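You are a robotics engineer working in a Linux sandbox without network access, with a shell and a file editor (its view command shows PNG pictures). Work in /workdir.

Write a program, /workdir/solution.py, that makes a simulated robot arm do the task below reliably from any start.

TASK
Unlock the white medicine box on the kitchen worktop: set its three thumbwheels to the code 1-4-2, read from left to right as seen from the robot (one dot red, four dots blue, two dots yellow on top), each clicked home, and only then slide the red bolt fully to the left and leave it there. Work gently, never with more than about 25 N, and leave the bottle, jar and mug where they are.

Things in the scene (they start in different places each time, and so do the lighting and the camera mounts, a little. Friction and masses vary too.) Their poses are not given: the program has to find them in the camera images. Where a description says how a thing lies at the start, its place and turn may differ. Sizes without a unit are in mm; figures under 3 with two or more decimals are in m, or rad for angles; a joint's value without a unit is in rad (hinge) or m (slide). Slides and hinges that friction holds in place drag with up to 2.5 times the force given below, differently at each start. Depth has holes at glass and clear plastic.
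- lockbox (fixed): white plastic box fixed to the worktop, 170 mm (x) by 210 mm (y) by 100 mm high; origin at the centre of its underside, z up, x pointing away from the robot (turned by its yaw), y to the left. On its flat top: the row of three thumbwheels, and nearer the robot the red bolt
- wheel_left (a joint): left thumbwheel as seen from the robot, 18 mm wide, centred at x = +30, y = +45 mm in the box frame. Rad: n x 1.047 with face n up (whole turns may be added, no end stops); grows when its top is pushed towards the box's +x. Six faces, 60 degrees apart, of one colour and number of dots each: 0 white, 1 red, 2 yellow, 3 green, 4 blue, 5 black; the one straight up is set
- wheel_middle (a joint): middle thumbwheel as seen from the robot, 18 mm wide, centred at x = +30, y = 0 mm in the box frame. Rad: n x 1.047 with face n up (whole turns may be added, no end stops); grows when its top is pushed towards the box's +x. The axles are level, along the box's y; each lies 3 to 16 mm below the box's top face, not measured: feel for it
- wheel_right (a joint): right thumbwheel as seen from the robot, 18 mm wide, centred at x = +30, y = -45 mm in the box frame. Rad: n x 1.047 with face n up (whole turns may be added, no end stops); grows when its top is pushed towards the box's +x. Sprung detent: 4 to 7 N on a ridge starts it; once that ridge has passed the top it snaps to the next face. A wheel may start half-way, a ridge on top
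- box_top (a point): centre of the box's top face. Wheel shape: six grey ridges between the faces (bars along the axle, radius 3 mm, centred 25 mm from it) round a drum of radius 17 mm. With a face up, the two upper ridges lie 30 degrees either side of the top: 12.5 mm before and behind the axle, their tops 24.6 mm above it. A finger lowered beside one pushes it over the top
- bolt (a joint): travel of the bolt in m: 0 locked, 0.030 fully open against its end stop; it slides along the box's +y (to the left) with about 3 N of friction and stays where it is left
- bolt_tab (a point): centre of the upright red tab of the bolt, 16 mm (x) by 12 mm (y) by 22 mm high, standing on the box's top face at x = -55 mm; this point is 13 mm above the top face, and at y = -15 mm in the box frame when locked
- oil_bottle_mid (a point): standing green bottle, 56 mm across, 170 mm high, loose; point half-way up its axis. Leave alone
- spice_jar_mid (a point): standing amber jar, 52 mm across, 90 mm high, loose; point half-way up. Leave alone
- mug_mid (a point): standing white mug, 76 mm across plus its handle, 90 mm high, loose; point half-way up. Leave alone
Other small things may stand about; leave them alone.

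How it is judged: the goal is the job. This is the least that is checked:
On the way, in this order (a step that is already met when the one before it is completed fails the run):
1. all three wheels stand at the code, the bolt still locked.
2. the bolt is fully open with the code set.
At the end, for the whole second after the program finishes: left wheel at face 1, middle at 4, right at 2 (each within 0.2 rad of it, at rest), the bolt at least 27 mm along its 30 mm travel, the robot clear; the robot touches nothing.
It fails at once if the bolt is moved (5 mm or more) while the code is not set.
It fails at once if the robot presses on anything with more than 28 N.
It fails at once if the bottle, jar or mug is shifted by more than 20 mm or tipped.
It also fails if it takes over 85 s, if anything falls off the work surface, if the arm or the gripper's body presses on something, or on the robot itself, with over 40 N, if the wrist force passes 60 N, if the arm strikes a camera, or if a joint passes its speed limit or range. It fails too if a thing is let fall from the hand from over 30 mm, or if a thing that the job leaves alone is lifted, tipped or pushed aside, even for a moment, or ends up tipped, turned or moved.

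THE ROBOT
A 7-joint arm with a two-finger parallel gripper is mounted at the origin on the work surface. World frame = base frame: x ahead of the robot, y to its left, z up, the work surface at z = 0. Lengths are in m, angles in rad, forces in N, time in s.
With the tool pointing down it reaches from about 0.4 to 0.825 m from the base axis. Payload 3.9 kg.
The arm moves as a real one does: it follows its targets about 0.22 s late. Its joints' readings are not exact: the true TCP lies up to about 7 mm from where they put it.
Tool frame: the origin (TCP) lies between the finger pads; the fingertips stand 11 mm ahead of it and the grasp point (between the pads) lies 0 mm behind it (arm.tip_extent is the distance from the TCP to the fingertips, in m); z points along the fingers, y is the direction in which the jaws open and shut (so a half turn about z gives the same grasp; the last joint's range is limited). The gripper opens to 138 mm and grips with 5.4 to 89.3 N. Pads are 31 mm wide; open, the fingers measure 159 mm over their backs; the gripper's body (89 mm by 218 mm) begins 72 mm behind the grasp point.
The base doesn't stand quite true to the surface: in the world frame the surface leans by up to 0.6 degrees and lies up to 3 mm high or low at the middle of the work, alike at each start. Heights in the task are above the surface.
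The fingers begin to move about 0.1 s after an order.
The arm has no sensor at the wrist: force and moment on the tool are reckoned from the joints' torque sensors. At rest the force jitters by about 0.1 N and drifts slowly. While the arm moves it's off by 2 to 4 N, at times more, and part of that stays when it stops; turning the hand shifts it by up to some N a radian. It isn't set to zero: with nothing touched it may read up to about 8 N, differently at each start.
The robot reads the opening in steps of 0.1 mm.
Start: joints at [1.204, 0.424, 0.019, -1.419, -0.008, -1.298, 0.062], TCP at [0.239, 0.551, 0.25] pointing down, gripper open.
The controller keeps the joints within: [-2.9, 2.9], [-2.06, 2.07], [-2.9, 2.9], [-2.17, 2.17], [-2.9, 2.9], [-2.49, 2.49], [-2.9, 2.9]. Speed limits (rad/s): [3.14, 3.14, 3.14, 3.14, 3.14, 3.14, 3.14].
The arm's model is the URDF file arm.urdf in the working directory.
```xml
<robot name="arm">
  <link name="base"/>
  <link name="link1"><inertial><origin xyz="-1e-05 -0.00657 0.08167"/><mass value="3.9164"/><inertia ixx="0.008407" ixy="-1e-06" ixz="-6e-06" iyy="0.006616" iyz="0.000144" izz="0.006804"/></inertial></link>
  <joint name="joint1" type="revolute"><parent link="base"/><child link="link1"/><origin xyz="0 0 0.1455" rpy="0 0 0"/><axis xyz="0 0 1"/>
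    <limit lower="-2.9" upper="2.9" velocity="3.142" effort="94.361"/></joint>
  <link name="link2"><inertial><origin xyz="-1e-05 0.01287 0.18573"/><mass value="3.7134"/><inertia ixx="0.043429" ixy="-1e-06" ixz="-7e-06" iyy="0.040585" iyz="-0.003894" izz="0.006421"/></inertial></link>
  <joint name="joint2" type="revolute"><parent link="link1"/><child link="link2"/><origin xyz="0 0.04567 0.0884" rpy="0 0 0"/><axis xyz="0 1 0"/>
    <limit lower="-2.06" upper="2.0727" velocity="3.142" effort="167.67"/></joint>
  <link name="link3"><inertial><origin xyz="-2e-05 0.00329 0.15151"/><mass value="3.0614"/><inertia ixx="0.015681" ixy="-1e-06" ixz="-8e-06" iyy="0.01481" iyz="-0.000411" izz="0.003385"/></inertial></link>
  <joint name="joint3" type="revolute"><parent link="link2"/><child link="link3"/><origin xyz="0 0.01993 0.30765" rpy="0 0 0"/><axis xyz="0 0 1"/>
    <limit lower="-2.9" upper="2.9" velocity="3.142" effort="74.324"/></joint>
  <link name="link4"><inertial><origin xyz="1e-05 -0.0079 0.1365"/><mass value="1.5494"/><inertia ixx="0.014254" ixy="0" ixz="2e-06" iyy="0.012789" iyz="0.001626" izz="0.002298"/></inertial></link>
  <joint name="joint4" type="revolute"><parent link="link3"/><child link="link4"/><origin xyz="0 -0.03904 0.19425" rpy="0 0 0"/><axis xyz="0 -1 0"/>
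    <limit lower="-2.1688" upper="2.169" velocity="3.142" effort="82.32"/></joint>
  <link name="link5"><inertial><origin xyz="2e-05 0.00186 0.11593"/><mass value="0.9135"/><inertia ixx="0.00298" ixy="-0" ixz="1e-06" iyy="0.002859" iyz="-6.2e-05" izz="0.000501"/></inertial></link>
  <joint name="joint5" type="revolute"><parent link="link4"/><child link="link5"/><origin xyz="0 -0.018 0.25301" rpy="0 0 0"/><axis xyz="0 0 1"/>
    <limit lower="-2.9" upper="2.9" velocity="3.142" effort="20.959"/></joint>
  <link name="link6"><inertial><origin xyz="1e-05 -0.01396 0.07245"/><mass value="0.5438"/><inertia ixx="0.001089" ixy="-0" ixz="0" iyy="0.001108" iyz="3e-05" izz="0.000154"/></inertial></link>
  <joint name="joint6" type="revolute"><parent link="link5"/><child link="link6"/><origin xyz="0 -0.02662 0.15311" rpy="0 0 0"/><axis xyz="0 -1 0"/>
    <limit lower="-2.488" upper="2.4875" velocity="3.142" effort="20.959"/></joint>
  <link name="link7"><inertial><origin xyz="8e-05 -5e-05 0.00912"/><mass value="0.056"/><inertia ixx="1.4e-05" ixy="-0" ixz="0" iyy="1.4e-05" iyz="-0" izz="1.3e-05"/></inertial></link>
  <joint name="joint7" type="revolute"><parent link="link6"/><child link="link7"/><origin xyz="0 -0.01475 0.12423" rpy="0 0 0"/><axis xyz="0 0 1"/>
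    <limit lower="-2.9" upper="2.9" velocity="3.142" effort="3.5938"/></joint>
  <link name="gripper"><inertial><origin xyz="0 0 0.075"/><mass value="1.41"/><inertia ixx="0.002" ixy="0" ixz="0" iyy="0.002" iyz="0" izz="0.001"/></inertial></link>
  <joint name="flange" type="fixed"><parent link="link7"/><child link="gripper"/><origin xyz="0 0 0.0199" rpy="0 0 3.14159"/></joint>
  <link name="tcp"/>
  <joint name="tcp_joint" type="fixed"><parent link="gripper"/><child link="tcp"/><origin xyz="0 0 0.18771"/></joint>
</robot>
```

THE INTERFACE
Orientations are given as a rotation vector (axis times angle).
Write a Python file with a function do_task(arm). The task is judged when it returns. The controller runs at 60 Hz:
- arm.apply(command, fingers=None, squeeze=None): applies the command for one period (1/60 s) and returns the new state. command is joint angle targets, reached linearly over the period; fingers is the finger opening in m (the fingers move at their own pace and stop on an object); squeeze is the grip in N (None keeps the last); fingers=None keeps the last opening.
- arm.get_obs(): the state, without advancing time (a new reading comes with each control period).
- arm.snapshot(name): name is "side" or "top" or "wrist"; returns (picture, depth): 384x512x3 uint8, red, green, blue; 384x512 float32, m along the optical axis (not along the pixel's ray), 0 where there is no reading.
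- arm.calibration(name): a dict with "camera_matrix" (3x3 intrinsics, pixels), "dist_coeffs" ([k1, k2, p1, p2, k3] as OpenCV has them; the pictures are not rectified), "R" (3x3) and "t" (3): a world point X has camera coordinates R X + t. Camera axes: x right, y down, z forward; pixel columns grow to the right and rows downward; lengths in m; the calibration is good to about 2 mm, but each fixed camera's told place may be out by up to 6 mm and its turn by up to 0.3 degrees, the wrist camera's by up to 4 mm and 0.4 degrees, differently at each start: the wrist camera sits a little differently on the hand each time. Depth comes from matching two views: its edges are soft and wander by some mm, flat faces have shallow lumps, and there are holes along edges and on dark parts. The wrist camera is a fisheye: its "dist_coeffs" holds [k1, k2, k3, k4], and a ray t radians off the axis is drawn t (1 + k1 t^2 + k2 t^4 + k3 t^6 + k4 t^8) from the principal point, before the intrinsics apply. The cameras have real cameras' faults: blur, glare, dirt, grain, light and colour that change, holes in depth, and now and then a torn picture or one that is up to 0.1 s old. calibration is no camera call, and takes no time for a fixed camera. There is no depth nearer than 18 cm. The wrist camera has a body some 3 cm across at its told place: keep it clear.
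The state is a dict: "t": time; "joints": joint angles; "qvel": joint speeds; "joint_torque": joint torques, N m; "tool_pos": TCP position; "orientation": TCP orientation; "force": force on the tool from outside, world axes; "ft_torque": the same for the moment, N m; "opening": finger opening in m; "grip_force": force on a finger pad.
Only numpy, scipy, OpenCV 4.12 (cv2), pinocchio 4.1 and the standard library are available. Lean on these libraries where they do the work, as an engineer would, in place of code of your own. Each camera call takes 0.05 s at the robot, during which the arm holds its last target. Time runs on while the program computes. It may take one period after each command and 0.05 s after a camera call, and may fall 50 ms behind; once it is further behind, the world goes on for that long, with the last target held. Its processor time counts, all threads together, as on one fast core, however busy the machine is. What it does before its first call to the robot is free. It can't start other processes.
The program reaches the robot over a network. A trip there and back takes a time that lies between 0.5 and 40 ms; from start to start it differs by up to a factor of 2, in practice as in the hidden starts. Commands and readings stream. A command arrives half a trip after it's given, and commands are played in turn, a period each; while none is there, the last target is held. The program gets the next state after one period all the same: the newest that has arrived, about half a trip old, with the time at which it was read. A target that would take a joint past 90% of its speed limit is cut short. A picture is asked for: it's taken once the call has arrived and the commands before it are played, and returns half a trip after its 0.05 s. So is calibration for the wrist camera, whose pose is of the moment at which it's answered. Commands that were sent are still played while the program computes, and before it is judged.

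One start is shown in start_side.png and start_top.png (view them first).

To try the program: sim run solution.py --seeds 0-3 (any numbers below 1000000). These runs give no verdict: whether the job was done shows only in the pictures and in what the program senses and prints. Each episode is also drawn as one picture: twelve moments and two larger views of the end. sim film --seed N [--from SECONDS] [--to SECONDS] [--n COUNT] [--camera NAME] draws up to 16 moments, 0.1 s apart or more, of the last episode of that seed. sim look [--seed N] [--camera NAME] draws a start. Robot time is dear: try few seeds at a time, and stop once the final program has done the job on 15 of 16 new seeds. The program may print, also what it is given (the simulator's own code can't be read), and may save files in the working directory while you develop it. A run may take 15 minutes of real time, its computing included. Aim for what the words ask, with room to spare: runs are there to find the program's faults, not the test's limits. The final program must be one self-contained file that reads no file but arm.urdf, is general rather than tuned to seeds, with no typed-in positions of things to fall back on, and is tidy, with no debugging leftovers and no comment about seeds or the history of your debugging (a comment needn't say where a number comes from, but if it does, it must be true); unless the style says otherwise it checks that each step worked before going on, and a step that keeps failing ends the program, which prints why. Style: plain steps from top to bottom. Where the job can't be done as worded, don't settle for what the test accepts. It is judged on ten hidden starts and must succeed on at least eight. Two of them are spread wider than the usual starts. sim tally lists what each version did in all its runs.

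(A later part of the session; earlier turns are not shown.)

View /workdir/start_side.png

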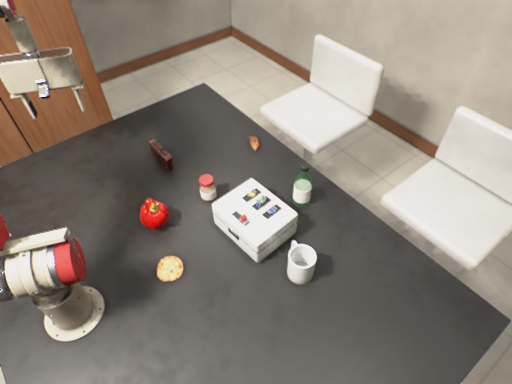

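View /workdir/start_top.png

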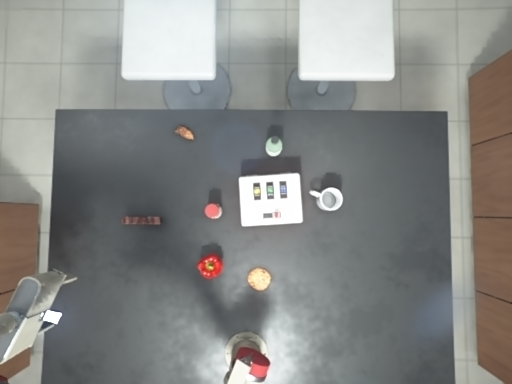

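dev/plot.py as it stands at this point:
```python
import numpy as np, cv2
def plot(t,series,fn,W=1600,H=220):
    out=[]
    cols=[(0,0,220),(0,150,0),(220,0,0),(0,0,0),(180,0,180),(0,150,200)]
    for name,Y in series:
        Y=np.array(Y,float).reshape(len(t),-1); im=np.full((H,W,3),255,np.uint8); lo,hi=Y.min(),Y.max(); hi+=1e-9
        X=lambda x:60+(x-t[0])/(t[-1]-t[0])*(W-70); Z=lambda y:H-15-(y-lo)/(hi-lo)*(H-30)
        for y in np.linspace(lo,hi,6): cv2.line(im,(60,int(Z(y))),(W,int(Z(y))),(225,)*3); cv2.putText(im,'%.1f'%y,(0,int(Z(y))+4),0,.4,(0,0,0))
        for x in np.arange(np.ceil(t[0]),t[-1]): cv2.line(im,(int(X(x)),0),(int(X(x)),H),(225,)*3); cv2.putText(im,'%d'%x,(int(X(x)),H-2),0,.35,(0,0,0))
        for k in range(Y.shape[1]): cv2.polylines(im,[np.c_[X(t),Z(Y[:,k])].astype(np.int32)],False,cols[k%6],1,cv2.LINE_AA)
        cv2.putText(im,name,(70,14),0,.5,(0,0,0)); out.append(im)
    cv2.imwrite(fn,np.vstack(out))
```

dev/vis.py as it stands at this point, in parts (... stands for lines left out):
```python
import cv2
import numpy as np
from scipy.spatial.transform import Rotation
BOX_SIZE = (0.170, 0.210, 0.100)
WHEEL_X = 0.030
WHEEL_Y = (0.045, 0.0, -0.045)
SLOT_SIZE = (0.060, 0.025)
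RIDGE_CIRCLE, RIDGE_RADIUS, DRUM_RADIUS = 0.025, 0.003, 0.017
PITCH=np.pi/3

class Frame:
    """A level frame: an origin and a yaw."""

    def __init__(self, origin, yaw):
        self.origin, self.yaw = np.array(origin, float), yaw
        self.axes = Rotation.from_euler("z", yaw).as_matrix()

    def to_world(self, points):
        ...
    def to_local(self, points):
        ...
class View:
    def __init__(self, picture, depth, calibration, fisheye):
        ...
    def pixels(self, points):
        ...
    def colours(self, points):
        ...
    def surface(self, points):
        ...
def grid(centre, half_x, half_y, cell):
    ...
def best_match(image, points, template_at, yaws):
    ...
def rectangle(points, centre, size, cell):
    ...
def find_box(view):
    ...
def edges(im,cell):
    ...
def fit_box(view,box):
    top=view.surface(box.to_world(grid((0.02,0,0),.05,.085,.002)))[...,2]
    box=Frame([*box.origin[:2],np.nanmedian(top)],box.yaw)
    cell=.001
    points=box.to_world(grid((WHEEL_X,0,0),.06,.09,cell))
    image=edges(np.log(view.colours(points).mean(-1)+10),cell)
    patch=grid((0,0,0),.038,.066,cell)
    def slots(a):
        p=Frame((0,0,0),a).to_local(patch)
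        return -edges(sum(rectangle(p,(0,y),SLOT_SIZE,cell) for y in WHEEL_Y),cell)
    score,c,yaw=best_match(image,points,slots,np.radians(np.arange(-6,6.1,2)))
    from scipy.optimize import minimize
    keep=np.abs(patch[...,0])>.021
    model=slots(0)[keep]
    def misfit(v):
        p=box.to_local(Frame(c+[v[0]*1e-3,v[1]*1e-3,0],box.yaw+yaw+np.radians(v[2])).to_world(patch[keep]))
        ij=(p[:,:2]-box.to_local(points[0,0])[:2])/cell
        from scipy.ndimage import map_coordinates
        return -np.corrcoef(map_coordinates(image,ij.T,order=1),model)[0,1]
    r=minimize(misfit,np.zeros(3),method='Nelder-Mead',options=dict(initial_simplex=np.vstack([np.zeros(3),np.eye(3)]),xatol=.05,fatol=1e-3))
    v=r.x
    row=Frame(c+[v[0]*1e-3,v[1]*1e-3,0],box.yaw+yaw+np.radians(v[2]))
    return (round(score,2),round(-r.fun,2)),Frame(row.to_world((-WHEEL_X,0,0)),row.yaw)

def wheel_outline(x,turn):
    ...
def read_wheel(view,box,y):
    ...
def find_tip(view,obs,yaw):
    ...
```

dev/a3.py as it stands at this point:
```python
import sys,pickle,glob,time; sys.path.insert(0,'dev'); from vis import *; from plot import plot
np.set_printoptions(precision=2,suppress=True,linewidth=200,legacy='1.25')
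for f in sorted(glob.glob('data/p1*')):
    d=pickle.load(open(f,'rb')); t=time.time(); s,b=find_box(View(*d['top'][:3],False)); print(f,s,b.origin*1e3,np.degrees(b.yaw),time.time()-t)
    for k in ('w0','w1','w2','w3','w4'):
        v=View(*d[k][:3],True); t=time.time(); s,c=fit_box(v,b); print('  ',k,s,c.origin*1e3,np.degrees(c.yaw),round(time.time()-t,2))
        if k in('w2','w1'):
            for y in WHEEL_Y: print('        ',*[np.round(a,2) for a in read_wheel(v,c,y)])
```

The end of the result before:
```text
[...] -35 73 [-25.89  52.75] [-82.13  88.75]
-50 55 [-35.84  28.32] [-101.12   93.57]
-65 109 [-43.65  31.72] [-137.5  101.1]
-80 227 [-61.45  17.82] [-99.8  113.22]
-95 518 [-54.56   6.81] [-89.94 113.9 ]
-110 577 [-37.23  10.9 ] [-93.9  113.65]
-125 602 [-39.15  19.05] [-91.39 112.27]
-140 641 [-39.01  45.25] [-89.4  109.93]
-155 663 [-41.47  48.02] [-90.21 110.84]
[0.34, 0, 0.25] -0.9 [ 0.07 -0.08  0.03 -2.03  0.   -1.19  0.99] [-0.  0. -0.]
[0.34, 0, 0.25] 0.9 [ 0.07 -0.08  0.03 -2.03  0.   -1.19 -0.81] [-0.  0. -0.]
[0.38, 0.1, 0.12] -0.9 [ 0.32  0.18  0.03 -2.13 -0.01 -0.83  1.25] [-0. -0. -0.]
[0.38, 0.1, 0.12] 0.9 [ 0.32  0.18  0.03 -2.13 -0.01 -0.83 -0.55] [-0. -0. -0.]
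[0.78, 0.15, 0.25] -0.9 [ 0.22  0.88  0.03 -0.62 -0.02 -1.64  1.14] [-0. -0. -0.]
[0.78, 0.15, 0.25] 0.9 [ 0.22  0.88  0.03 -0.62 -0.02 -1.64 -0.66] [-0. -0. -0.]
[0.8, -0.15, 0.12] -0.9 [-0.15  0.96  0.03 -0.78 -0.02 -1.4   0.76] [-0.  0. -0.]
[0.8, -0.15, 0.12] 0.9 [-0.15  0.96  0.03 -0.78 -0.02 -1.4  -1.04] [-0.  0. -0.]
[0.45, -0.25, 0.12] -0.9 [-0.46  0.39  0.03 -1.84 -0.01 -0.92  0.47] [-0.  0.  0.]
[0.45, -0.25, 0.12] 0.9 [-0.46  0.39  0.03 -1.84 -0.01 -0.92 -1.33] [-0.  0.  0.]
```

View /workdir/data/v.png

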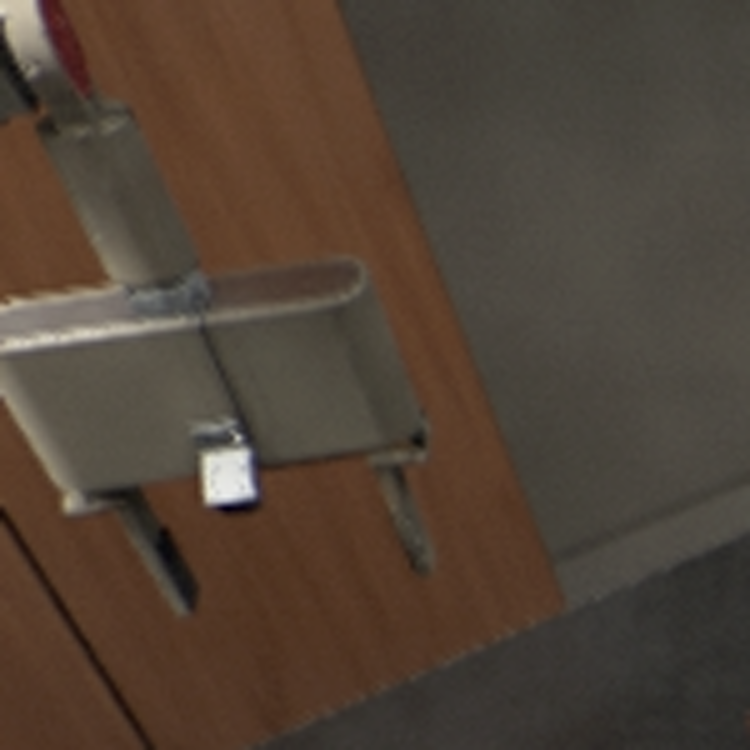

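```bash
cd /workdir; cat > solution.py <<'E'
"""Set the medicine box's thumbwheels to 1-4-2, then slide its bolt open.

The top camera finds the box; the wrist camera places it exactly and reads the
wheels. The shut fingers point down and serve as one pusher. Lengths are in m,
angles in rad, forces in N. Places are those of the middle of the fingertips,
in the box frame with z counted from the box's top face.
"""
from collections import namedtuple

import cv2
import numpy as np
import pinocchio as pin
from scipy.ndimage import map_coordinates
from scipy.optimize import minimize
from scipy.spatial.transform import Rotation

cv2.setNumThreads(1)

# The box
BOX_SIZE, BOX_HEIGHT = (0.170, 0.210), 0.100
WHEELS = (("left", 0.045, 1), ("middle", 0.0, 4), ("right", -0.045, 2))  # name, y, code
WHEEL_X = 0.030
SLOT_SIZE = (0.060, 0.025)  # the dark opening round each wheel
RIDGE_CIRCLE, RIDGE_RADIUS, DRUM_RADIUS = 0.025, 0.003, 0.017
PITCH = np.pi / 3
WHITE, BLACK = 0, 5
FACE_COLOURS = {1: (1, 0, 0), 2: (1, 1, 0.2), 3: (0.15, 0.6, 0.2), 4: (0.05, 0.2, 0.7)}
HOME_TOLERANCE = 0.15
TAB_X, TAB_OPEN_Y, TAB_HALF_WIDTH, TAB_TOP = -0.055, 0.015, 0.006, 0.024

# The robot
PERIOD = 1 / 60
FINGER_HALF_X, FINGER_HALF_Y = 0.0155, 0.0105  # both fingers together, shut
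TOUCH_FORCE, END_STOP_FORCE, FORCE_LIMIT = 3.5, 13.0, 17.0

# Places and paths
TRANSIT_HEIGHT = 0.27  # over the worktop
SURVEY_PLACE = (-0.060, 0.0, 0.140)  # the whole top face is in view
CLOSE_PLACE = (-0.025, 0.0, 0.050)  # the fingertips are seen against plain white
READ_X = -0.016  # the fingers hide no wheel
HOVER = 0.038  # clear of ridges and tab
BOLT_PUSH_HEIGHT = 0.011
# The fingers' leading lower edge during a push, from the axle: (along, up).
# It rises with the ridge, to leave room for the next one coming up beneath it.
STROKE = np.array([(-0.022, 0.0205), (-0.012, 0.0205), (-0.003, 0.0225), (0.0015, 0.024)])
STROKE_SPEED, FEEL_SPEED, BOLT_SPEED = 0.018, 0.009, 0.016
MAX_TRIES, MAX_WHEEL_MOVES = 3, 7


class StepFailed(Exception):
    """A step did not work and the job cannot go on."""


class Frame:
    """A level frame: an origin and a yaw."""

    def __init__(self, origin=(0, 0, 0), yaw=0.0):
        self.origin, self.yaw = np.array(origin, float), yaw
        self.axes = Rotation.from_euler("z", yaw).as_matrix()

    def to_world(self, points):
        return self.origin + np.asarray(points) @ self.axes.T

    def to_local(self, points):
        return (np.asarray(points) - self.origin) @ self.axes


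# ---------------------------------------------------------------- motion

class Hand:
    """Moves the fingertips, pointing down and square to `frame`, in that frame."""

    def __init__(self, arm):
        self.model = pin.buildModelFromUrdf("arm.urdf")
        self.data = self.model.createData()
        self.tcp = self.model.getFrameId("tcp")
        self.arm = arm
        self.state = arm.get_obs()
        self.joints = np.array(self.state["joints"])
        self.target = np.array(self.state["tool_pos"])
        x_axis = Rotation.from_rotvec(self.state["orientation"]).apply((1, 0, 0))
        self.yaw = np.arctan2(x_axis[1], x_axis[0])
        self.frame = Frame(yaw=self.yaw)
        self.tip = np.array([0, 0, -arm.tip_extent])  # from the TCP, in the frame's axes

    def place(self):
        return self.frame.to_local(self.state["tool_pos"]) + self.tip

    def aim(self):
        return self.frame.to_local(self.target) + self.tip

    def force(self):
        return self.state["force"] @ self.frame.axes

    def step(self, place):
        """Aim at a place for one period."""
        self.target = self.frame.to_world(place - self.tip)
        rotation = Rotation.from_euler("xz", (np.pi, self.yaw)).as_matrix()
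        for _ in range(3):
            jacobian = pin.computeFrameJacobian(self.model, self.data, self.joints, self.tcp,
                                                pin.LOCAL_WORLD_ALIGNED)
            jacobian[:, 2] = 0  # the redundant joint stays put, and the elbow up
            pose = pin.updateFramePlacement(self.model, self.data, self.tcp)
            error = np.r_[self.target - pose.translation, pin.log3(rotation @ pose.rotation.T)]
            self.joints = self.joints + jacobian.T @ np.linalg.solve(
                jacobian @ jacobian.T + 1e-4 * np.eye(6), error)
        self.state = self.arm.apply(self.joints, fingers=0.0, squeeze=40.0)

    def move(self, place):
        """Go smoothly in a straight line through free space."""
        start, start_yaw, start_force = self.aim(), self.yaw, self.force()
        turn = self.frame.yaw - start_yaw
        distance = np.linalg.norm(place - start)
        duration = max(0.2, 3.0 * np.sqrt(distance), 1.2 * abs(turn))
        for u in np.linspace(0, 1, round(duration / PERIOD) + 1)[1:]:
            share = u ** 3 * (10 - 15 * u + 6 * u * u)
            self.yaw = start_yaw + share * turn
            self.step(start + share * (place - start))
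            if np.linalg.norm(self.force() - start_force) > FORCE_LIMIT:
                raise StepFailed("the hand met something on its way")

    def settle(self, tolerance=0.001):
        """Wait for the arm to catch up with its target."""
        for _ in range(round(0.9 / PERIOD)):
            self.step(self.aim())
            if np.linalg.norm(self.place() - self.aim()) < tolerance:
                break

    def rise(self):
        """Go straight up until clear of everything on the box."""
        x, y, z = self.aim()
        self.move((x, y, max(z, HOVER)))

    def glide(self, places, speed):
        """Follow straight lines at an even speed, yielding after each period."""
        for place in places:
            start = self.aim()
            count = round(np.linalg.norm(place - start) / (speed * PERIOD))
            for point in np.linspace(start, place, count + 1)[1:]:
                self.step(point)
                yield

    def press(self, places, speed, limit):
        """Follow a path, but stop if it takes more force than the limit; True if so."""
        start_force = self.force()
        for _ in self.glide(places, speed):
            if np.linalg.norm(self.force() - start_force) > limit:
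                self.step(self.place())
                return True
        return False

    def feel_down(self, lowest):
        """Sink until the fingers touch; the height at which they did, or None."""
        x, y, _ = self.aim()
        upward = []
        for _ in self.glide([(x, y, lowest)], FEEL_SPEED):
            upward.append(self.force()[2])
            before = upward[-45:-15] or upward[:1]
            if np.mean(upward[-3:]) - np.median(before) > TOUCH_FORCE:
                return self.place()[2]
        return None


# ---------------------------------------------------------------- seeing

class View:
    """The median of three pictures of a still scene, sampled at world points."""

    def __init__(self, arm, camera):
        pictures, depths = zip(*(arm.snapshot(camera) for _ in range(3)))
        self.calibration = arm.calibration(camera)
        self.project = cv2.fisheye.projectPoints if camera == "wrist" else cv2.projectPoints
        a, b, c = pictures
        self.picture = np.clip(a, np.minimum(b, c), np.maximum(b, c)).astype(np.float32)
        a, b, c = depths
        depth = np.clip(a, np.minimum(b, c), np.maximum(b, c))
        self.depth = np.where(depth > 0, depth, np.maximum.reduce(depths))

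    def in_camera(self, points):
        return points @ self.calibration["R"].T + self.calibration["t"]

    def sample(self, image, points, interpolation):
        pixels, _ = self.project(self.in_camera(points).reshape(-1, 1, 3), np.zeros(3), np.zeros(3),
                                 self.calibration["camera_matrix"], self.calibration["dist_coeffs"])
        pixels = pixels.reshape(*points.shape[:2], 2).astype(np.float32)
        return cv2.remap(image, pixels, None, interpolation)

    def colours(self, points):
        return self.sample(self.picture, points, cv2.INTER_LINEAR)

    def log_brightness(self, points):
        return np.log(self.colours(points).mean(axis=-1) + 10)

    def surface(self, points):
        """Where the rays through the points meet the scene; NaN at holes in the depth."""
        depth = self.sample(self.depth, points, cv2.INTER_NEAREST)
        rays = self.in_camera(points)
        hits = rays * np.where(depth > 0, depth / rays[..., 2], np.nan)[..., None]
        return (hits - self.calibration["t"]) @ self.calibration["R"]


def grid(centre, half_x, half_y, cell):
    """A level grid of points; x grows from row to row and y from column to column."""
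    xs, ys = (cell * np.arange(-round(h / cell), round(h / cell) + 1) for h in (half_x, half_y))
    x, y = np.meshgrid(xs, ys, indexing="ij")
    return np.dstack([x, y, np.zeros_like(x)]) + centre


def rectangle(points, centre, size, cell):
    """The share of each grid cell that a rectangle covers."""
    inside = (np.array(size) / 2 - np.abs(points[..., :2] - centre)).min(axis=-1)
    return np.clip(inside / cell + 0.5, 0, 1)


def edges(image, sigma):
    """Band-pass filter: keeps sharp edges, drops grain and soft shadows."""
    image = image.astype(np.float32)
    return cv2.GaussianBlur(image, None, sigma) - cv2.GaussianBlur(image, None, 2 * sigma)


def best_match(image, points, template):
    """The best correlation with a template, and the grid point under its centre."""
    scores = cv2.matchTemplate(image.astype(np.float32), template.astype(np.float32),
                               cv2.TM_CCOEFF_NORMED)
    _, score, _, (column, row) = cv2.minMaxLoc(scores)
    return score, points[row + template.shape[0] // 2, column + template.shape[1] // 2]


def best_turned_match(image, points, patch, draw, yaws):
    """As best_match, for a shape drawn at each of the yaws: (score, point, yaw)."""
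    matches = [(*best_match(image, points, draw(Frame(yaw=yaw).to_local(patch))), yaw) for yaw in yaws]
    return max(matches, key=lambda match: match[0])


def find_box(view):
    """The box's frame, roughly: a rectangle of its size at its height, within reach."""
    cell = 0.005
    points = grid((0.6, 0, BOX_HEIGHT), 0.42, 0.55, cell)
    heights = view.surface(points)[..., 2]
    glare = view.colours(points).min(axis=-1) > 200  # makes holes on white faces
    on_top = np.where(np.isnan(heights), np.where(glare, 1, 0.3), np.abs(heights - BOX_HEIGHT) < 0.03)
    score, centre, yaw = best_turned_match(
        on_top, points, grid((0, 0, 0), 0.14, 0.14, cell),
        lambda patch: rectangle(patch, (0, 0), BOX_SIZE, cell), np.radians(np.arange(-88, 90, 2)))
    return Frame(centre, yaw) if score > 0.6 else None


def refine_box(view, rough):
    """The box's frame, exactly, from the height of its top and the wheels' dark slots."""
    heights = view.surface(rough.to_world(grid((0.02, 0, 0), 0.05, 0.085, 0.002)))[..., 2]
    if np.isfinite(heights).mean() < 0.1:
        return None
    plane = Frame((*rough.origin[:2], np.nanmedian(heights)), rough.yaw)
    cell = 0.001
    points = grid((WHEEL_X, 0, 0), 0.065, 0.095, cell)
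    image = edges(view.log_brightness(plane.to_world(points)), 1)

    def slots(patch):
        return -edges(sum(rectangle(patch, (0, y), SLOT_SIZE, cell) for _, y, _ in WHEELS), 1)

    patch = grid((0, 0, 0), 0.038, 0.066, cell)
    _, centre, yaw = best_turned_match(image, points, patch, slots, np.radians(np.arange(-6, 7, 2)))
    ends = np.abs(patch[..., 0]) > 0.021  # the parts of the slots that no wheel hides
    expected = slots(patch)[ends]

    def shifted(change):
        return Frame(centre + cell * np.r_[change[:2], 0], yaw + np.radians(change[2]))

    def misfit(change):
        cells = (shifted(change).to_world(patch[ends]) - points[0, 0])[:, :2] / cell
        return -np.corrcoef(map_coordinates(image, cells.T, order=1), expected)[0, 1]

    fit = minimize(misfit, np.zeros(3), method="Nelder-Mead",
                   options={"initial_simplex": np.eye(4, 3), "xatol": 0.05, "fatol": 1e-3})
    if not -fit.fun > 0.6:
        return None
    row = shifted(fit.x)
    return Frame(plane.to_world(row.to_world((-WHEEL_X, 0, 0))), plane.yaw + row.yaw)


def find_tip_error(view, tip):
    """How far the fingertips appear from their told place, the frame `tip`."""
    cell = 0.00025
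    front_edge = (FINGER_HALF_X - 0.001, 0, 0)  # it is rounded off
    points = grid(front_edge, 0.011, 0.024, cell)
    image = edges(view.log_brightness(tip.to_world(points)), 2)
    x, y, _ = np.moveaxis(grid((0, 0, 0), 0.005, 0.018, cell), -1, 0)
    # The camera is off to one side, so the fingers and the dark pads appear slanted.
    fingers = (x < 0) & (y < 0.010) & (y > -0.010 + 0.6 * x)
    pads = (x < -0.001) & (np.abs(y - 0.3 * x) < 0.003)
    score, seen = best_match(image, points, -edges(fingers + 0.5 * pads, 2))
    return seen - front_edge if score > 0.33 else None


class Wheel(namedtuple("Wheel", "face turn axle")):
    """The face nearest the top, its angle past the top, and the height of the axle."""

    def is_home(self):
        return abs(self.turn) < HOME_TOLERANCE

    def shows(self, face):
        return self.face == face and self.is_home()

    def crest(self):
        """The height of the highest ridge over the axle."""
        return RIDGE_CIRCLE * np.cos(PITCH / 2 - abs(self.turn)) + RIDGE_RADIUS

    def way_to(self, face):
        """The way to push, +1 or -1; +1 when the two are equally short."""
        return 1 if (face - self.face - self.turn / PITCH) % 6 < 3.2 else -1


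def wheel_outline(x, turn):
    """The height of a wheel's upper side over its axle, at distances x from the axle."""
    ridges = turn + PITCH * np.array([[-1.5], [-0.5], [0.5], [1.5]])
    gap = np.abs(x - RIDGE_CIRCLE * np.sin(ridges))
    bars = RIDGE_CIRCLE * np.cos(ridges) + np.sqrt(np.maximum(RIDGE_RADIUS ** 2 - gap ** 2, 0))
    drum = np.sqrt(np.maximum(DRUM_RADIUS ** 2 - x ** 2, 0))
    return np.maximum(drum, np.where(gap < RIDGE_RADIUS + 0.0005, bars, 0).max(axis=0))


def name_face(colours):
    """The face with these colours, scaled so that the slot is 0 and the box 1."""
    colour = np.median(colours, axis=0)
    if np.ptp(colour) > 0.2:
        return max(FACE_COLOURS, key=lambda face: np.corrcoef(colour, FACE_COLOURS[face])[0, 1])
    return WHITE if np.percentile(colours.mean(axis=1), 30) > 0.5 else BLACK


def read_wheel(view, box, y):
    """A wheel's angle from its ridges in the depth, and its face from the colour."""
    points = box.to_local(view.surface(box.to_world(grid((WHEEL_X, y, 0.012), 0.017, 0.006, 0.001))))
    valid = np.isfinite(points[..., 2])
    if valid.mean() < 0.35:
        return None
    x, _, z = points[valid].T
    fits = []
    for turn in np.radians(np.arange(-30, 30, 2)):
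        axles = z - wheel_outline(x - WHEEL_X, turn)
        axle = np.median(axles)
        fits.append((np.minimum(np.abs(axles - axle), 0.004).mean(), turn, axle))
    misfit, turn, axle = min(fits)
    if misfit > 0.0023 or not -0.019 < axle < 0:
        return None

    def colours(centres, half_x, half_y):
        patches = [grid(centre, half_x, half_y, 0.001) for centre in centres]
        return view.colours(box.to_world(np.vstack(patches))).reshape(-1, 3)

    white = np.median(colours([(WHEEL_X, y + s, 0) for s in (-0.0225, 0.0225)], 0.015, 0.003), axis=0)
    dark = np.median(colours([(WHEEL_X + s, y, 0) for s in (-0.026, 0.026)], 0.001, 0.008), axis=0)
    if (white - dark).min() < 8:
        return None
    centre = (WHEEL_X + DRUM_RADIUS * np.sin(turn), y, axle + DRUM_RADIUS * np.cos(turn))
    face = (colours([centre], 0.005, 0.006) - dark) / (white - dark)
    return Wheel(name_face(face), turn, axle)


def find_tab(view, box):
    """The y of the bolt's red tab."""
    cell = 0.0005
    points = grid((TAB_X, 0, TAB_TOP), 0.012, 0.035, cell)
    red, green, blue = np.moveaxis(view.colours(box.to_world(points)), -1, 0)
    top_face = rectangle(grid((0, 0, 0), 0.008, 0.012, cell), (0, 0), (0.016, 2 * TAB_HALF_WIDTH), cell)
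    score, centre = best_match(red - (green + blue) / 2, points, top_face)
    return centre[1] if score > 0.5 else None


# ---------------------------------------------------------------- steps

def look(hand, place, read, what):
    """Read something off a wrist view; if it is unclear, try again from close by."""
    for shift in ((0, 0, 0), (-0.006, 0.010, 0.012), (0.0, -0.012, 0.025)):
        hand.move(np.add(place, shift))
        hand.settle()
        result = read(View(hand.arm, "wrist"))
        if result is not None:
            return result
    raise StepFailed(f"the wrist camera cannot make out {what}")


def look_at_wheel(hand, name, y):
    return look(hand, (READ_X, y, HOVER), lambda view: read_wheel(view, hand.frame, y),
                f"the {name} wheel")


def locate_box(hand):
    """Bring the hand over the box and make the box's frame the hand's."""
    for _ in range(MAX_TRIES):
        rough = find_box(View(hand.arm, "top"))
        if rough is not None:
            break
    else:
        raise StepFailed("the top camera does not show the box")
    hand.move((*hand.aim()[:2], TRANSIT_HEIGHT))
    hand.frame = rough
    for place in (SURVEY_PLACE, CLOSE_PLACE):
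        hand.frame = look(hand, place, lambda view: refine_box(view, hand.frame), "the wheels' slots")


def locate_fingertips(hand):
    """Cancel the error in the wrist camera's mount: take the fingertips where it sees them."""
    def read(view):
        return find_tip_error(view, Frame(hand.frame.to_world(hand.place()), hand.yaw))

    hand.tip += look(hand, CLOSE_PLACE, read, "the fingertips")


def feel_axle(hand, name, y, wheel):
    """Rest the fingertips on a wheel's ridges to learn the height of its axle."""
    crest = wheel.axle + wheel.crest()
    for _ in range(MAX_TRIES):
        hand.move((WHEEL_X, y, HOVER))
        hand.move((WHEEL_X, y, crest + 0.009))
        hand.settle()
        touched = hand.feel_down(crest - 0.013)
        hand.rise()
        if touched is not None and abs(touched - crest) < 0.006:
            return touched - wheel.crest()
    raise StepFailed(f"the {name} wheel is not felt where it is seen")


def push_wheel(hand, y, axle, way, extra):
    """Lower the fingers beside a ridge and push it over the top, `extra` further than usual."""
    path = [np.array([WHEEL_X + way * (along - FINGER_HALF_X), y, axle + up]) for along, up in STROKE]
    path[-1][0] += way * extra
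    hand.move((path[0][0], y, HOVER))
    hand.move(path[0])
    hand.settle(0.002)
    if not hand.press(path[1:], STROKE_SPEED, FORCE_LIMIT):
        hand.settle()
    hand.rise()


def set_wheel(hand, name, y, code):
    """Click a wheel round to its code, reading it after every move."""
    wheel = look_at_wheel(hand, name, y)
    axle, extra = None, 0.0
    for _ in range(MAX_WHEEL_MOVES):
        if wheel.shows(code):
            break
        if axle is None:
            axle = feel_axle(hand, name, y, wheel)
            if not wheel.is_home():
                wheel = look_at_wheel(hand, name, y)
                if wheel.is_home():  # the touch tipped it over, so the height is in doubt
                    axle = None
                    continue
        before = wheel
        push_wheel(hand, y, axle, wheel.way_to(code), extra)
        wheel = look_at_wheel(hand, name, y)
        if not wheel.is_home() or wheel.shows(before.face) and before.is_home():
            axle, extra = None, min(extra + 0.002, 0.004)  # no click: feel again, push further
    if not wheel.shows(code):
        raise StepFailed(f"the {name} wheel does not go to face {code}")
    print(f"{name} wheel set to {code}")


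def code_is_set(hand):
    """Read all three wheels afresh in one view."""
    def read(view):
        wheels = [read_wheel(view, hand.frame, y) for _, y, _ in WHEELS]
        return None if None in wheels else wheels

    wheels = look(hand, CLOSE_PLACE, read, "all three wheels")
    return all(wheel.shows(code) for wheel, (_, _, code) in zip(wheels, WHEELS))


def set_code(hand):
    for _ in range(MAX_TRIES):
        for name, y, code in WHEELS:
            set_wheel(hand, name, y, code)
        if code_is_set(hand):
            return
    raise StepFailed("the wheels do not stay at the code")


def open_bolt(hand):
    """Push the tab from its right up to the end stop, and see that it is there."""
    reach = TAB_HALF_WIDTH + FINGER_HALF_Y
    tab_y = -TAB_OPEN_Y
    for _ in range(MAX_TRIES):
        start_y = tab_y - reach - 0.008
        hand.move((TAB_X, start_y, HOVER))
        hand.move((TAB_X, start_y, BOLT_PUSH_HEIGHT))
        hand.settle(0.002)
        hand.press([(TAB_X, TAB_OPEN_Y - reach + 0.015, BOLT_PUSH_HEIGHT)], BOLT_SPEED, END_STOP_FORCE)
        hand.move((TAB_X, hand.place()[1] - 0.008, BOLT_PUSH_HEIGHT))
        hand.rise()
        tab_y = look(hand, SURVEY_PLACE, lambda view: find_tab(view, hand.frame), "the bolt's tab")
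        if tab_y > TAB_OPEN_Y - 0.002:
            print("bolt open")
            return
    raise StepFailed("the bolt does not reach its end stop")


def do_task(arm):
    hand = Hand(arm)
    try:
        locate_box(hand)
        locate_fingertips(hand)
        set_code(hand)
        open_bolt(hand)
    except StepFailed as reason:
        print(f"Giving up: {reason}")
        hand.step(hand.place())
        hand.press([hand.place() + (0, 0, 0.04)], 0.05, np.inf)
        hand.settle()
E
cat > dev/wrap.py <<'E'

import pickle as _pk
np.set_printoptions(precision=2,suppress=True,linewidth=200,legacy='1.25')
_D={'log':[],'views':[]}; _A=[]
class _Arm:
    def __init__(s,a): s.a=a; s.tip_extent=a.tip_extent
    def __getattr__(s,k): return getattr(s.a,k)
    def apply(s,*a,**k):
        o=s.a.apply(*a,**k); _D['log'].append(dict(o,cmd=_A[0].target.copy())); return o
def _t(): return '%.1f'%(_D['log'][-1]['t'] if _D['log'] else 0)
def _w(name,fmt,keep=False):
    f=globals()[name]
    def g(*a):
        r=f(*a); print(_t(),name,fmt(a,r))
        if keep: _D['views'].append((name,a[0].picture.astype(np.uint8),a[0].depth,a[0].calibration,[(x.origin,x.yaw) if isinstance(x,Frame) else x for x in a[1:]],str(r)))
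        return r
    globals()[name]=g
_fr=lambda a,r: r and (r.origin*1e3,round(np.degrees(r.yaw),1))
_w('find_box',_fr,1); _w('refine_box',_fr,1); _w('find_tip_error',lambda a,r:None if r is None else r*1e3,1)
_w('read_wheel',lambda a,r:(a[2],r and (r.face,round(np.degrees(r.turn)),round(r.axle*1e3,1)),_D.get('c')),1)
_w('find_tab',lambda a,r:r,1); _w('feel_axle',lambda a,r:round(r*1e3,1)); _w('push_wheel',lambda a,r:a[3:])
_nf=name_face
def name_face(c):
    _D['c']=(np.median(c,0),round(float(np.percentile(c.mean(1),30)),2)); return _nf(c)
_hi=Hand.__init__
def _i(s,a): _A[:]=[s]; _hi(s,a)
Hand.__init__=_i
_pr=Hand.press
def _p(s,*a):
    r=_pr(s,*a)
    if r: print(_t(),'force stop at',s.place()*1e3)
    return r
Hand.press=_p
_do=do_task
def do_task(arm):
    _D['log'].clear(); _D['views'].clear()
    _do(_Arm(arm)); b=_A[0].frame; _D['box']=(b.origin,b.yaw); _D['tip']=_A[0].tip
    _pk.dump(_D,open('data/r_%d_%d.pkl'%(b.origin[0]*1e3,b.origin[1]*1e3),'wb'))
E
cat solution.py dev/wrap.py > dev/run.py; sim run dev/run.py --seeds 0-3
```

```text
seed 0: ran (60.54 s, 0.33 s of it while the program computed)
  peaks (forces smoothed over 0.04 s; joint_speed as a share of its limit): {'wrist_N': 12.42, 'joint_speed': 0.33}
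  printed:
    0.0 find_box (array([530., -30., 100.]), -26.0)
    4.0 refine_box (array([521.78, -24.88,  99.65]), -26.0)
    5.4 refine_box (array([522.02, -25.04,  99.3 ]), -25.9)
    5.9 find_tip_error [-2.25 -1.25  0.  ]
    7.0 read_wheel (0.045, (5, 0, -7.7), (array([0.19, 0.16, 0.16], dtype=float32), 0.04))
    10.7 feel_axle -7.6
    14.2 push_wheel (1, 0.0)
    15.0 read_wheel (0.045, (0, 0, -7.8), (array([1.02, 1.04, 1.05], dtype=float32), 1.03))
    18.1 push_wheel (1, 0.0)
    19.0 read_wheel (0.045, (1, 0, -7.7), (array([0.97, 0.1 , 0.09], dtype=float32), 0.36))
    left wheel set to 1
    20.1 read_wheel (0.0, (2, 0, -5.4), (array([1.04, 1.03, 0.35], dtype=float32), 0.77))
    23.8 feel_axle -5.3
    27.0 push_wheel (1, 0.0)
    28.4 read_wheel (0.0, (3, 0, -5.4), (array([0.22, 0.79, 0.29], dtype=float32), 0.39))
    31.5 push_wheel (1, 0.0)
    32.4 read_wheel (0.0, (4, 0, -5.5), (array([0.14, 0.37, 0.94], dtype=float32), 0.47))
    middle wheel set to 4
    33.5 read_wheel (-0.045, (5, -30, -6.7), (array([0.42, 0.39, 0.38], dtype=float32), 0.24))
    37.3 feel_axle -7.0
    38.6 read_wheel (-0.045, (4, 0, -6.8), (array([0.18, 0.39, 0.95], dtype=float32), 0.49))
    42.1 feel_axle -6.9
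    45.3 push_wheel (-1, 0.0)
    46.4 read_wheel (-0.045, (3, -2, -6.9), (array([0.25, 0.75, 0.29], dtype=float32), 0.39))
    50.0 push_wheel (-1, 0.0)
    51.1 read_wheel (-0.045, (2, 0, -7.0), (array([1.02, 1.01, 0.33], dtype=float32), 0.76))
    right wheel set to 2
    52.1 read_wheel (0.045, (1, 0, -6.9), (array([0.96, 0.07, 0.06], dtype=float32), 0.34))
    52.1 read_wheel (0.0, (4, 0, -5.0), (array([0.14, 0.34, 0.9 ], dtype=float32), 0.44))
    52.1 read_wheel (-0.045, (2, 0, -6.8), (array([0.79, 0.67, 0.12], dtype=float32), 0.44))
    56.9 force stop at [-54.24  -2.54  10.81]
    59.0 find_tab 0.015
    bolt open
seed 1: ran (49.47 s, 0.32 s of it while the program computed)
  peaks (forces smoothed over 0.04 s; joint_speed as a share of its limit): {'wrist_N': 11.6, 'joint_speed': 0.32}
  printed:
    0.0 find_box (array([560.,  40., 100.]), 28.0)
    3.9 refine_box (array([562.03,  38.23,  98.59]), 28.3)
    5.4 refine_box (array([562.58,  38.51,  98.72]), 28.3)
    5.8 find_tip_error [-1.5   2.75  0.  ]
    6.9 read_wheel (0.045, (0, 0, -4.9), (array([0.91, 0.95, 0.94], dtype=float32), 0.87))
    10.3 feel_axle -3.6
    13.5 push_wheel (1, 0.0)
    14.3 read_wheel (0.045, (1, -2, -4.9), (array([0.82, 0.01, 0.02], dtype=float32), 0.24))
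    left wheel set to 1
    15.4 read_wheel (0.0, (1, 0, -5.7), (array([1.14, 0.02, 0.02], dtype=float32), 0.33))
    19.1 feel_axle -4.8
    22.3 push_wheel (1, 0.0)
    23.1 read_wheel (0.0, (2, -2, -5.9), (array([1.48, 1.26, 0.29], dtype=float32), 0.9))
    26.2 push_wheel (1, 0.0)
    27.0 read_wheel (0.0, (3, -2, -5.8), (array([0.05, 0.72, 0.25], dtype=float32), 0.28))
    30.0 push_wheel (1, 0.0)
    30.8 read_wheel (0.0, (4, -2, -5.9), (array([-0.04,  0.33,  1.14], dtype=float32), 0.44))
    middle wheel set to 4
    31.9 read_wheel (-0.045, (3, 4, -11.5), (array([0.11, 0.61, 0.24], dtype=float32), 0.26))
    35.4 feel_axle -11.5
    38.8 push_wheel (-1, 0.0)
    39.8 read_wheel (-0.045, (2, 0, -11.8), (array([1.34, 1.15, 0.29], dtype=float32), 0.83))
    right wheel set to 2
    41.5 read_wheel (0.045, (1, -2, -4.3), (array([0.94, 0.05, 0.04], dtype=float32), 0.3))
    41.5 read_wheel (0.0, (4, 0, -5.8), (array([-0.1 ,  0.3 ,  1.03], dtype=float32), 0.38))
    41.5 read_wheel (-0.045, (2, 0, -11.8), (array([1.12, 1.01, 0.26], dtype=float32), 0.72))
    45.8 force stop at [-55.12  -2.32  11.09]
    47.9 find_tab 0.0155
    bolt open
seed 2: ran (49.78 s, 0.28 s of it while the program computed)
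  peaks (forces smoothed over 0.04 s; joint_speed as a share of its limit): {'wrist_N': 11.41, 'joint_speed': 0.33}
  printed:
    0.0 find_box (array([620., -35., 100.]), 2.0)
    3.7 refine_box (array([611.71, -32.53,  97.12]), 1.8)
    5.2 refine_box (array([611.65, -32.3 ,  97.23]), 1.8)
    5.5 find_tip_error [-2.5 -0.5  0. ]
    6.7 read_wheel (0.045, (3, 0, -12.8), (array([0.11, 0.44, 0.17], dtype=float32), 0.2))
    9.8 feel_axle -10.4
    13.2 push_wheel (-1, 0.0)
    14.2 read_wheel (0.045, (2, -2, -12.8), (array([0.96, 0.75, 0.18], dtype=float32), 0.57))
    18.0 push_wheel (-1, 0.0)
    19.1 read_wheel (0.045, (1, -2, -12.9), (array([0.66, 0.1 , 0.14], dtype=float32), 0.28))
    left wheel set to 1
    20.5 read_wheel (0.0, (3, 0, -8.5), (array([0.15, 0.53, 0.26], dtype=float32), 0.27))
    23.6 feel_axle -5.7
    26.9 push_wheel (1, 0.0)
    27.7 read_wheel (0.0, (4, 0, -8.4), (array([0.09, 0.25, 0.78], dtype=float32), 0.35))
    middle wheel set to 4
    28.8 read_wheel (-0.045, (0, 2, -10.4), (array([1.04, 1.03, 1.02], dtype=float32), 0.95))
    32.1 feel_axle -8.3
    35.4 push_wheel (1, 0.0)
    36.2 read_wheel (-0.045, (1, 0, -10.4), (array([0.75, 0.09, 0.08], dtype=float32), 0.27))
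    39.4 push_wheel (1, 0.0)
    40.1 read_wheel (-0.045, (2, 0, -10.4), (array([1.07, 0.88, 0.21], dtype=float32), 0.64))
    right wheel set to 2
    41.8 read_wheel (0.045, (1, 0, -12.8), (array([0.64, 0.02, 0.01], dtype=float32), 0.19))
    41.8 read_wheel (0.0, (4, 0, -8.2), (array([0.06, 0.2 , 0.79], dtype=float32), 0.32))
    41.8 read_wheel (-0.045, (2, 0, -10.3), (array([1.1 , 0.89, 0.21], dtype=float32), 0.67))
    46.2 force stop at [-55.85  -2.05  11.03]
    48.3 find_tab 0.0155
    bolt open
seed 3: ran (51.68 s, 0.3 s of it while the program computed)
  peaks (forces smoothed over 0.04 s; joint_speed as a share of its limit): {'wrist_N': 12.1, 'joint_speed': 0.32}
  printed:
    0.0 find_box (array([555.,  10., 100.]), 8.0)
    3.9 refine_box (array([550.1 ,  17.98, 100.91]), 7.6)
    5.4 refine_box (array([550.66,  18.1 , 100.65]), 7.7)
    5.9 find_tip_error [-0.5  -0.25  0.  ]
    7.6 read_wheel (0.045, (5, 0, -9.3), (array([0.13, 0.12, 0.11], dtype=float32), 0.02))
    11.1 feel_axle -10.2
    14.4 push_wheel (1, 0.0)
    15.3 read_wheel (0.045, (0, 0, -9.6), (array([1.02, 1.01, 1.01], dtype=float32), 0.93))
    18.4 push_wheel (1, 0.0)
    19.3 read_wheel (0.045, (1, 0, -9.5), (array([0.74, 0.06, 0.06], dtype=float32), 0.25))
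    left wheel set to 1
    20.6 read_wheel (0.0, (0, 0, -11.0), (array([1.07, 1.07, 1.07], dtype=float32), 1.0))
    24.2 feel_axle -11.6
    27.5 push_wheel (-1, 0.0)
    28.5 read_wheel (0.0, (5, 0, -10.9), (array([0.12, 0.11, 0.1 ], dtype=float32), -0.01))
    32.3 push_wheel (-1, 0.0)
    33.3 read_wheel (0.0, (4, 0, -10.9), (array([0.07, 0.22, 0.72], dtype=float32), 0.32))
    middle wheel set to 4
    34.2 read_wheel (-0.045, (3, -2, -7.2), (array([0.22, 0.68, 0.32], dtype=float32), 0.37))
    37.8 feel_axle -7.7
    41.1 push_wheel (-1, 0.0)
    42.1 read_wheel (-0.045, (2, 0, -6.6), (array([1.04, 0.82, 0.24], dtype=float32), 0.63))
    right wheel set to 2
    43.8 read_wheel (0.045, (1, 0, -8.9), (array([0.74, 0.05, 0.05], dtype=float32), 0.24))
    43.8 read_wheel (0.0, (4, 0, -10.5), (array([0.06, 0.22, 0.73], dtype=float32), 0.32))
    43.8 read_wheel (-0.045, (2, 0, -6.8), (array([1.08, 0.85, 0.26], dtype=float32), 0.65))
    48.1 force stop at [-55.7   -2.51  10.97]
    50.1 find_tab 0.0155
    bolt open
seed 0 drawn, picture: /workdir/pics/film_12_0.png
seed 1 drawn, picture: /workdir/pics/film_12_1.png
seed 2 drawn, picture: /workdir/pics/film_12_2.png
seed 3 drawn, picture: /workdir/pics/film_12_3.png
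4 run
```

View /workdir/pics/film_12_0.png

```bash
cd /workdir; cat > dev/a7.py <<'E'
import sys,pickle,glob,time; sys.path.insert(0,'dev'); from vis import *; from plot import plot
f=sys.argv[1]; a,z=map(float,sys.argv[2:4])
d=pickle.load(open(f,'rb')); b=Frame(*d['box']); L=[l for l in d['log'] if a<l['t']<z]; t=np.array([l['t'] for l in L]); g=lambda k:np.array([l[k] for l in L])
P=(b.to_local(g('tool_pos'))+d['tip'])*1e3; C=(b.to_local(g('cmd'))+d['tip'])*1e3
plot(t,[('x',np.c_[P[:,0],C[:,0]]),('y',np.c_[P[:,1],C[:,1]]),('z',np.c_[P[:,2],C[:,2]].clip(0,42)),('F',g('force')@b.axes)],'data/p.png',W=1900,H=300)
E
ls data; python3 dev/a7.py data/r_522_-25.pkl 33 60
```

View /workdir/data/p.png

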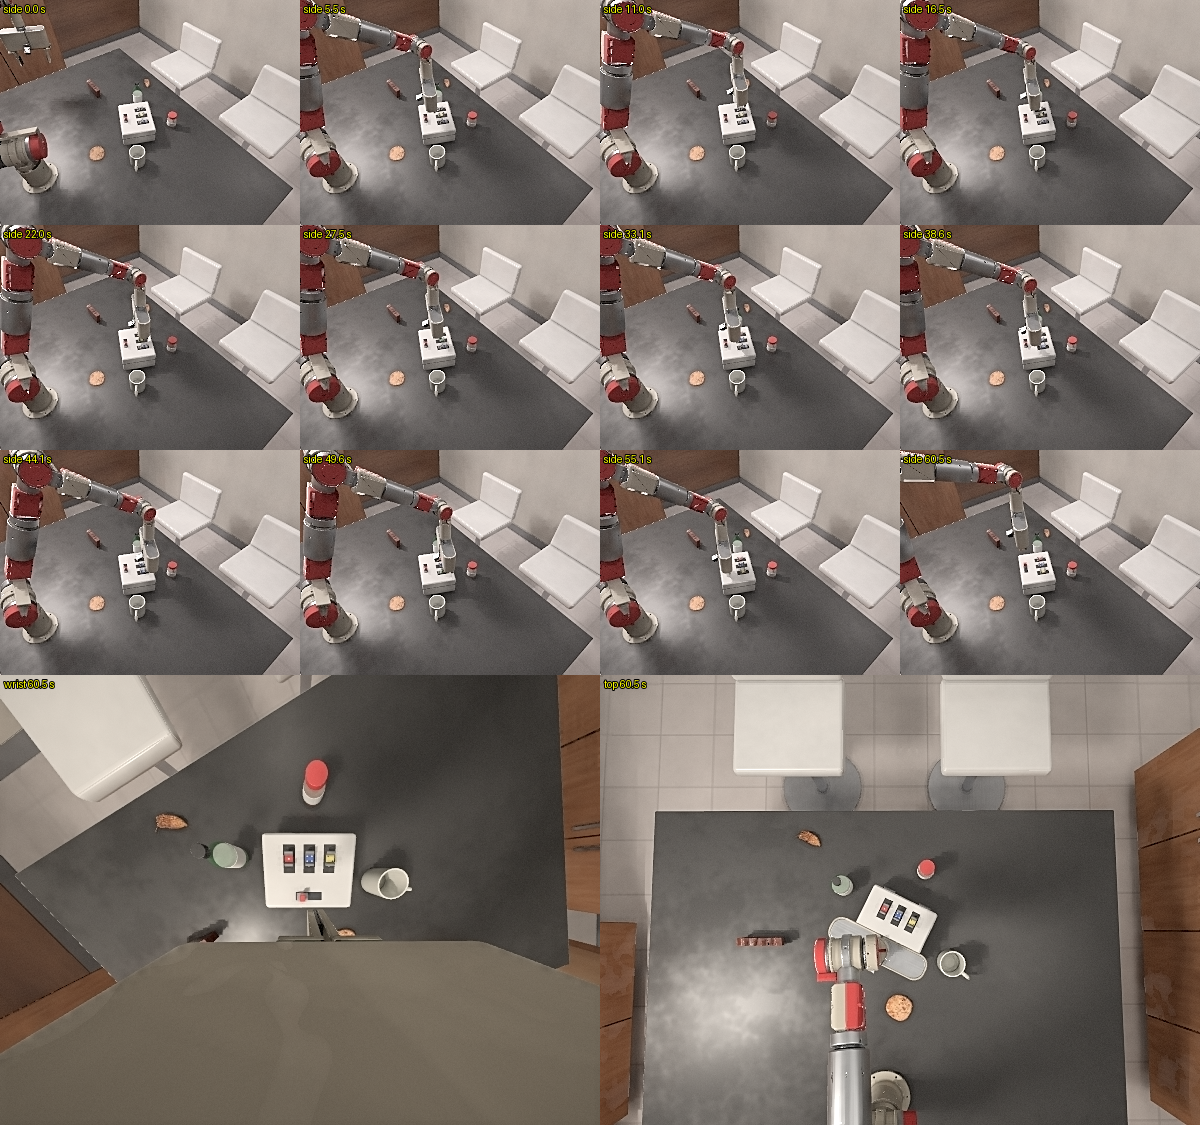

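```text
f.png
p.png
p0_15992980.pkl
p1_5323.pkl
p1_5544.pkl
p1_5624.pkl
p1_6229.pkl
p2_5221.pkl
p2_5626.pkl
p2_6116.pkl
r_522_-25.pkl
r_550_18.pkl
r_562_38.pkl
r_611_-32.pkl
v.png
```

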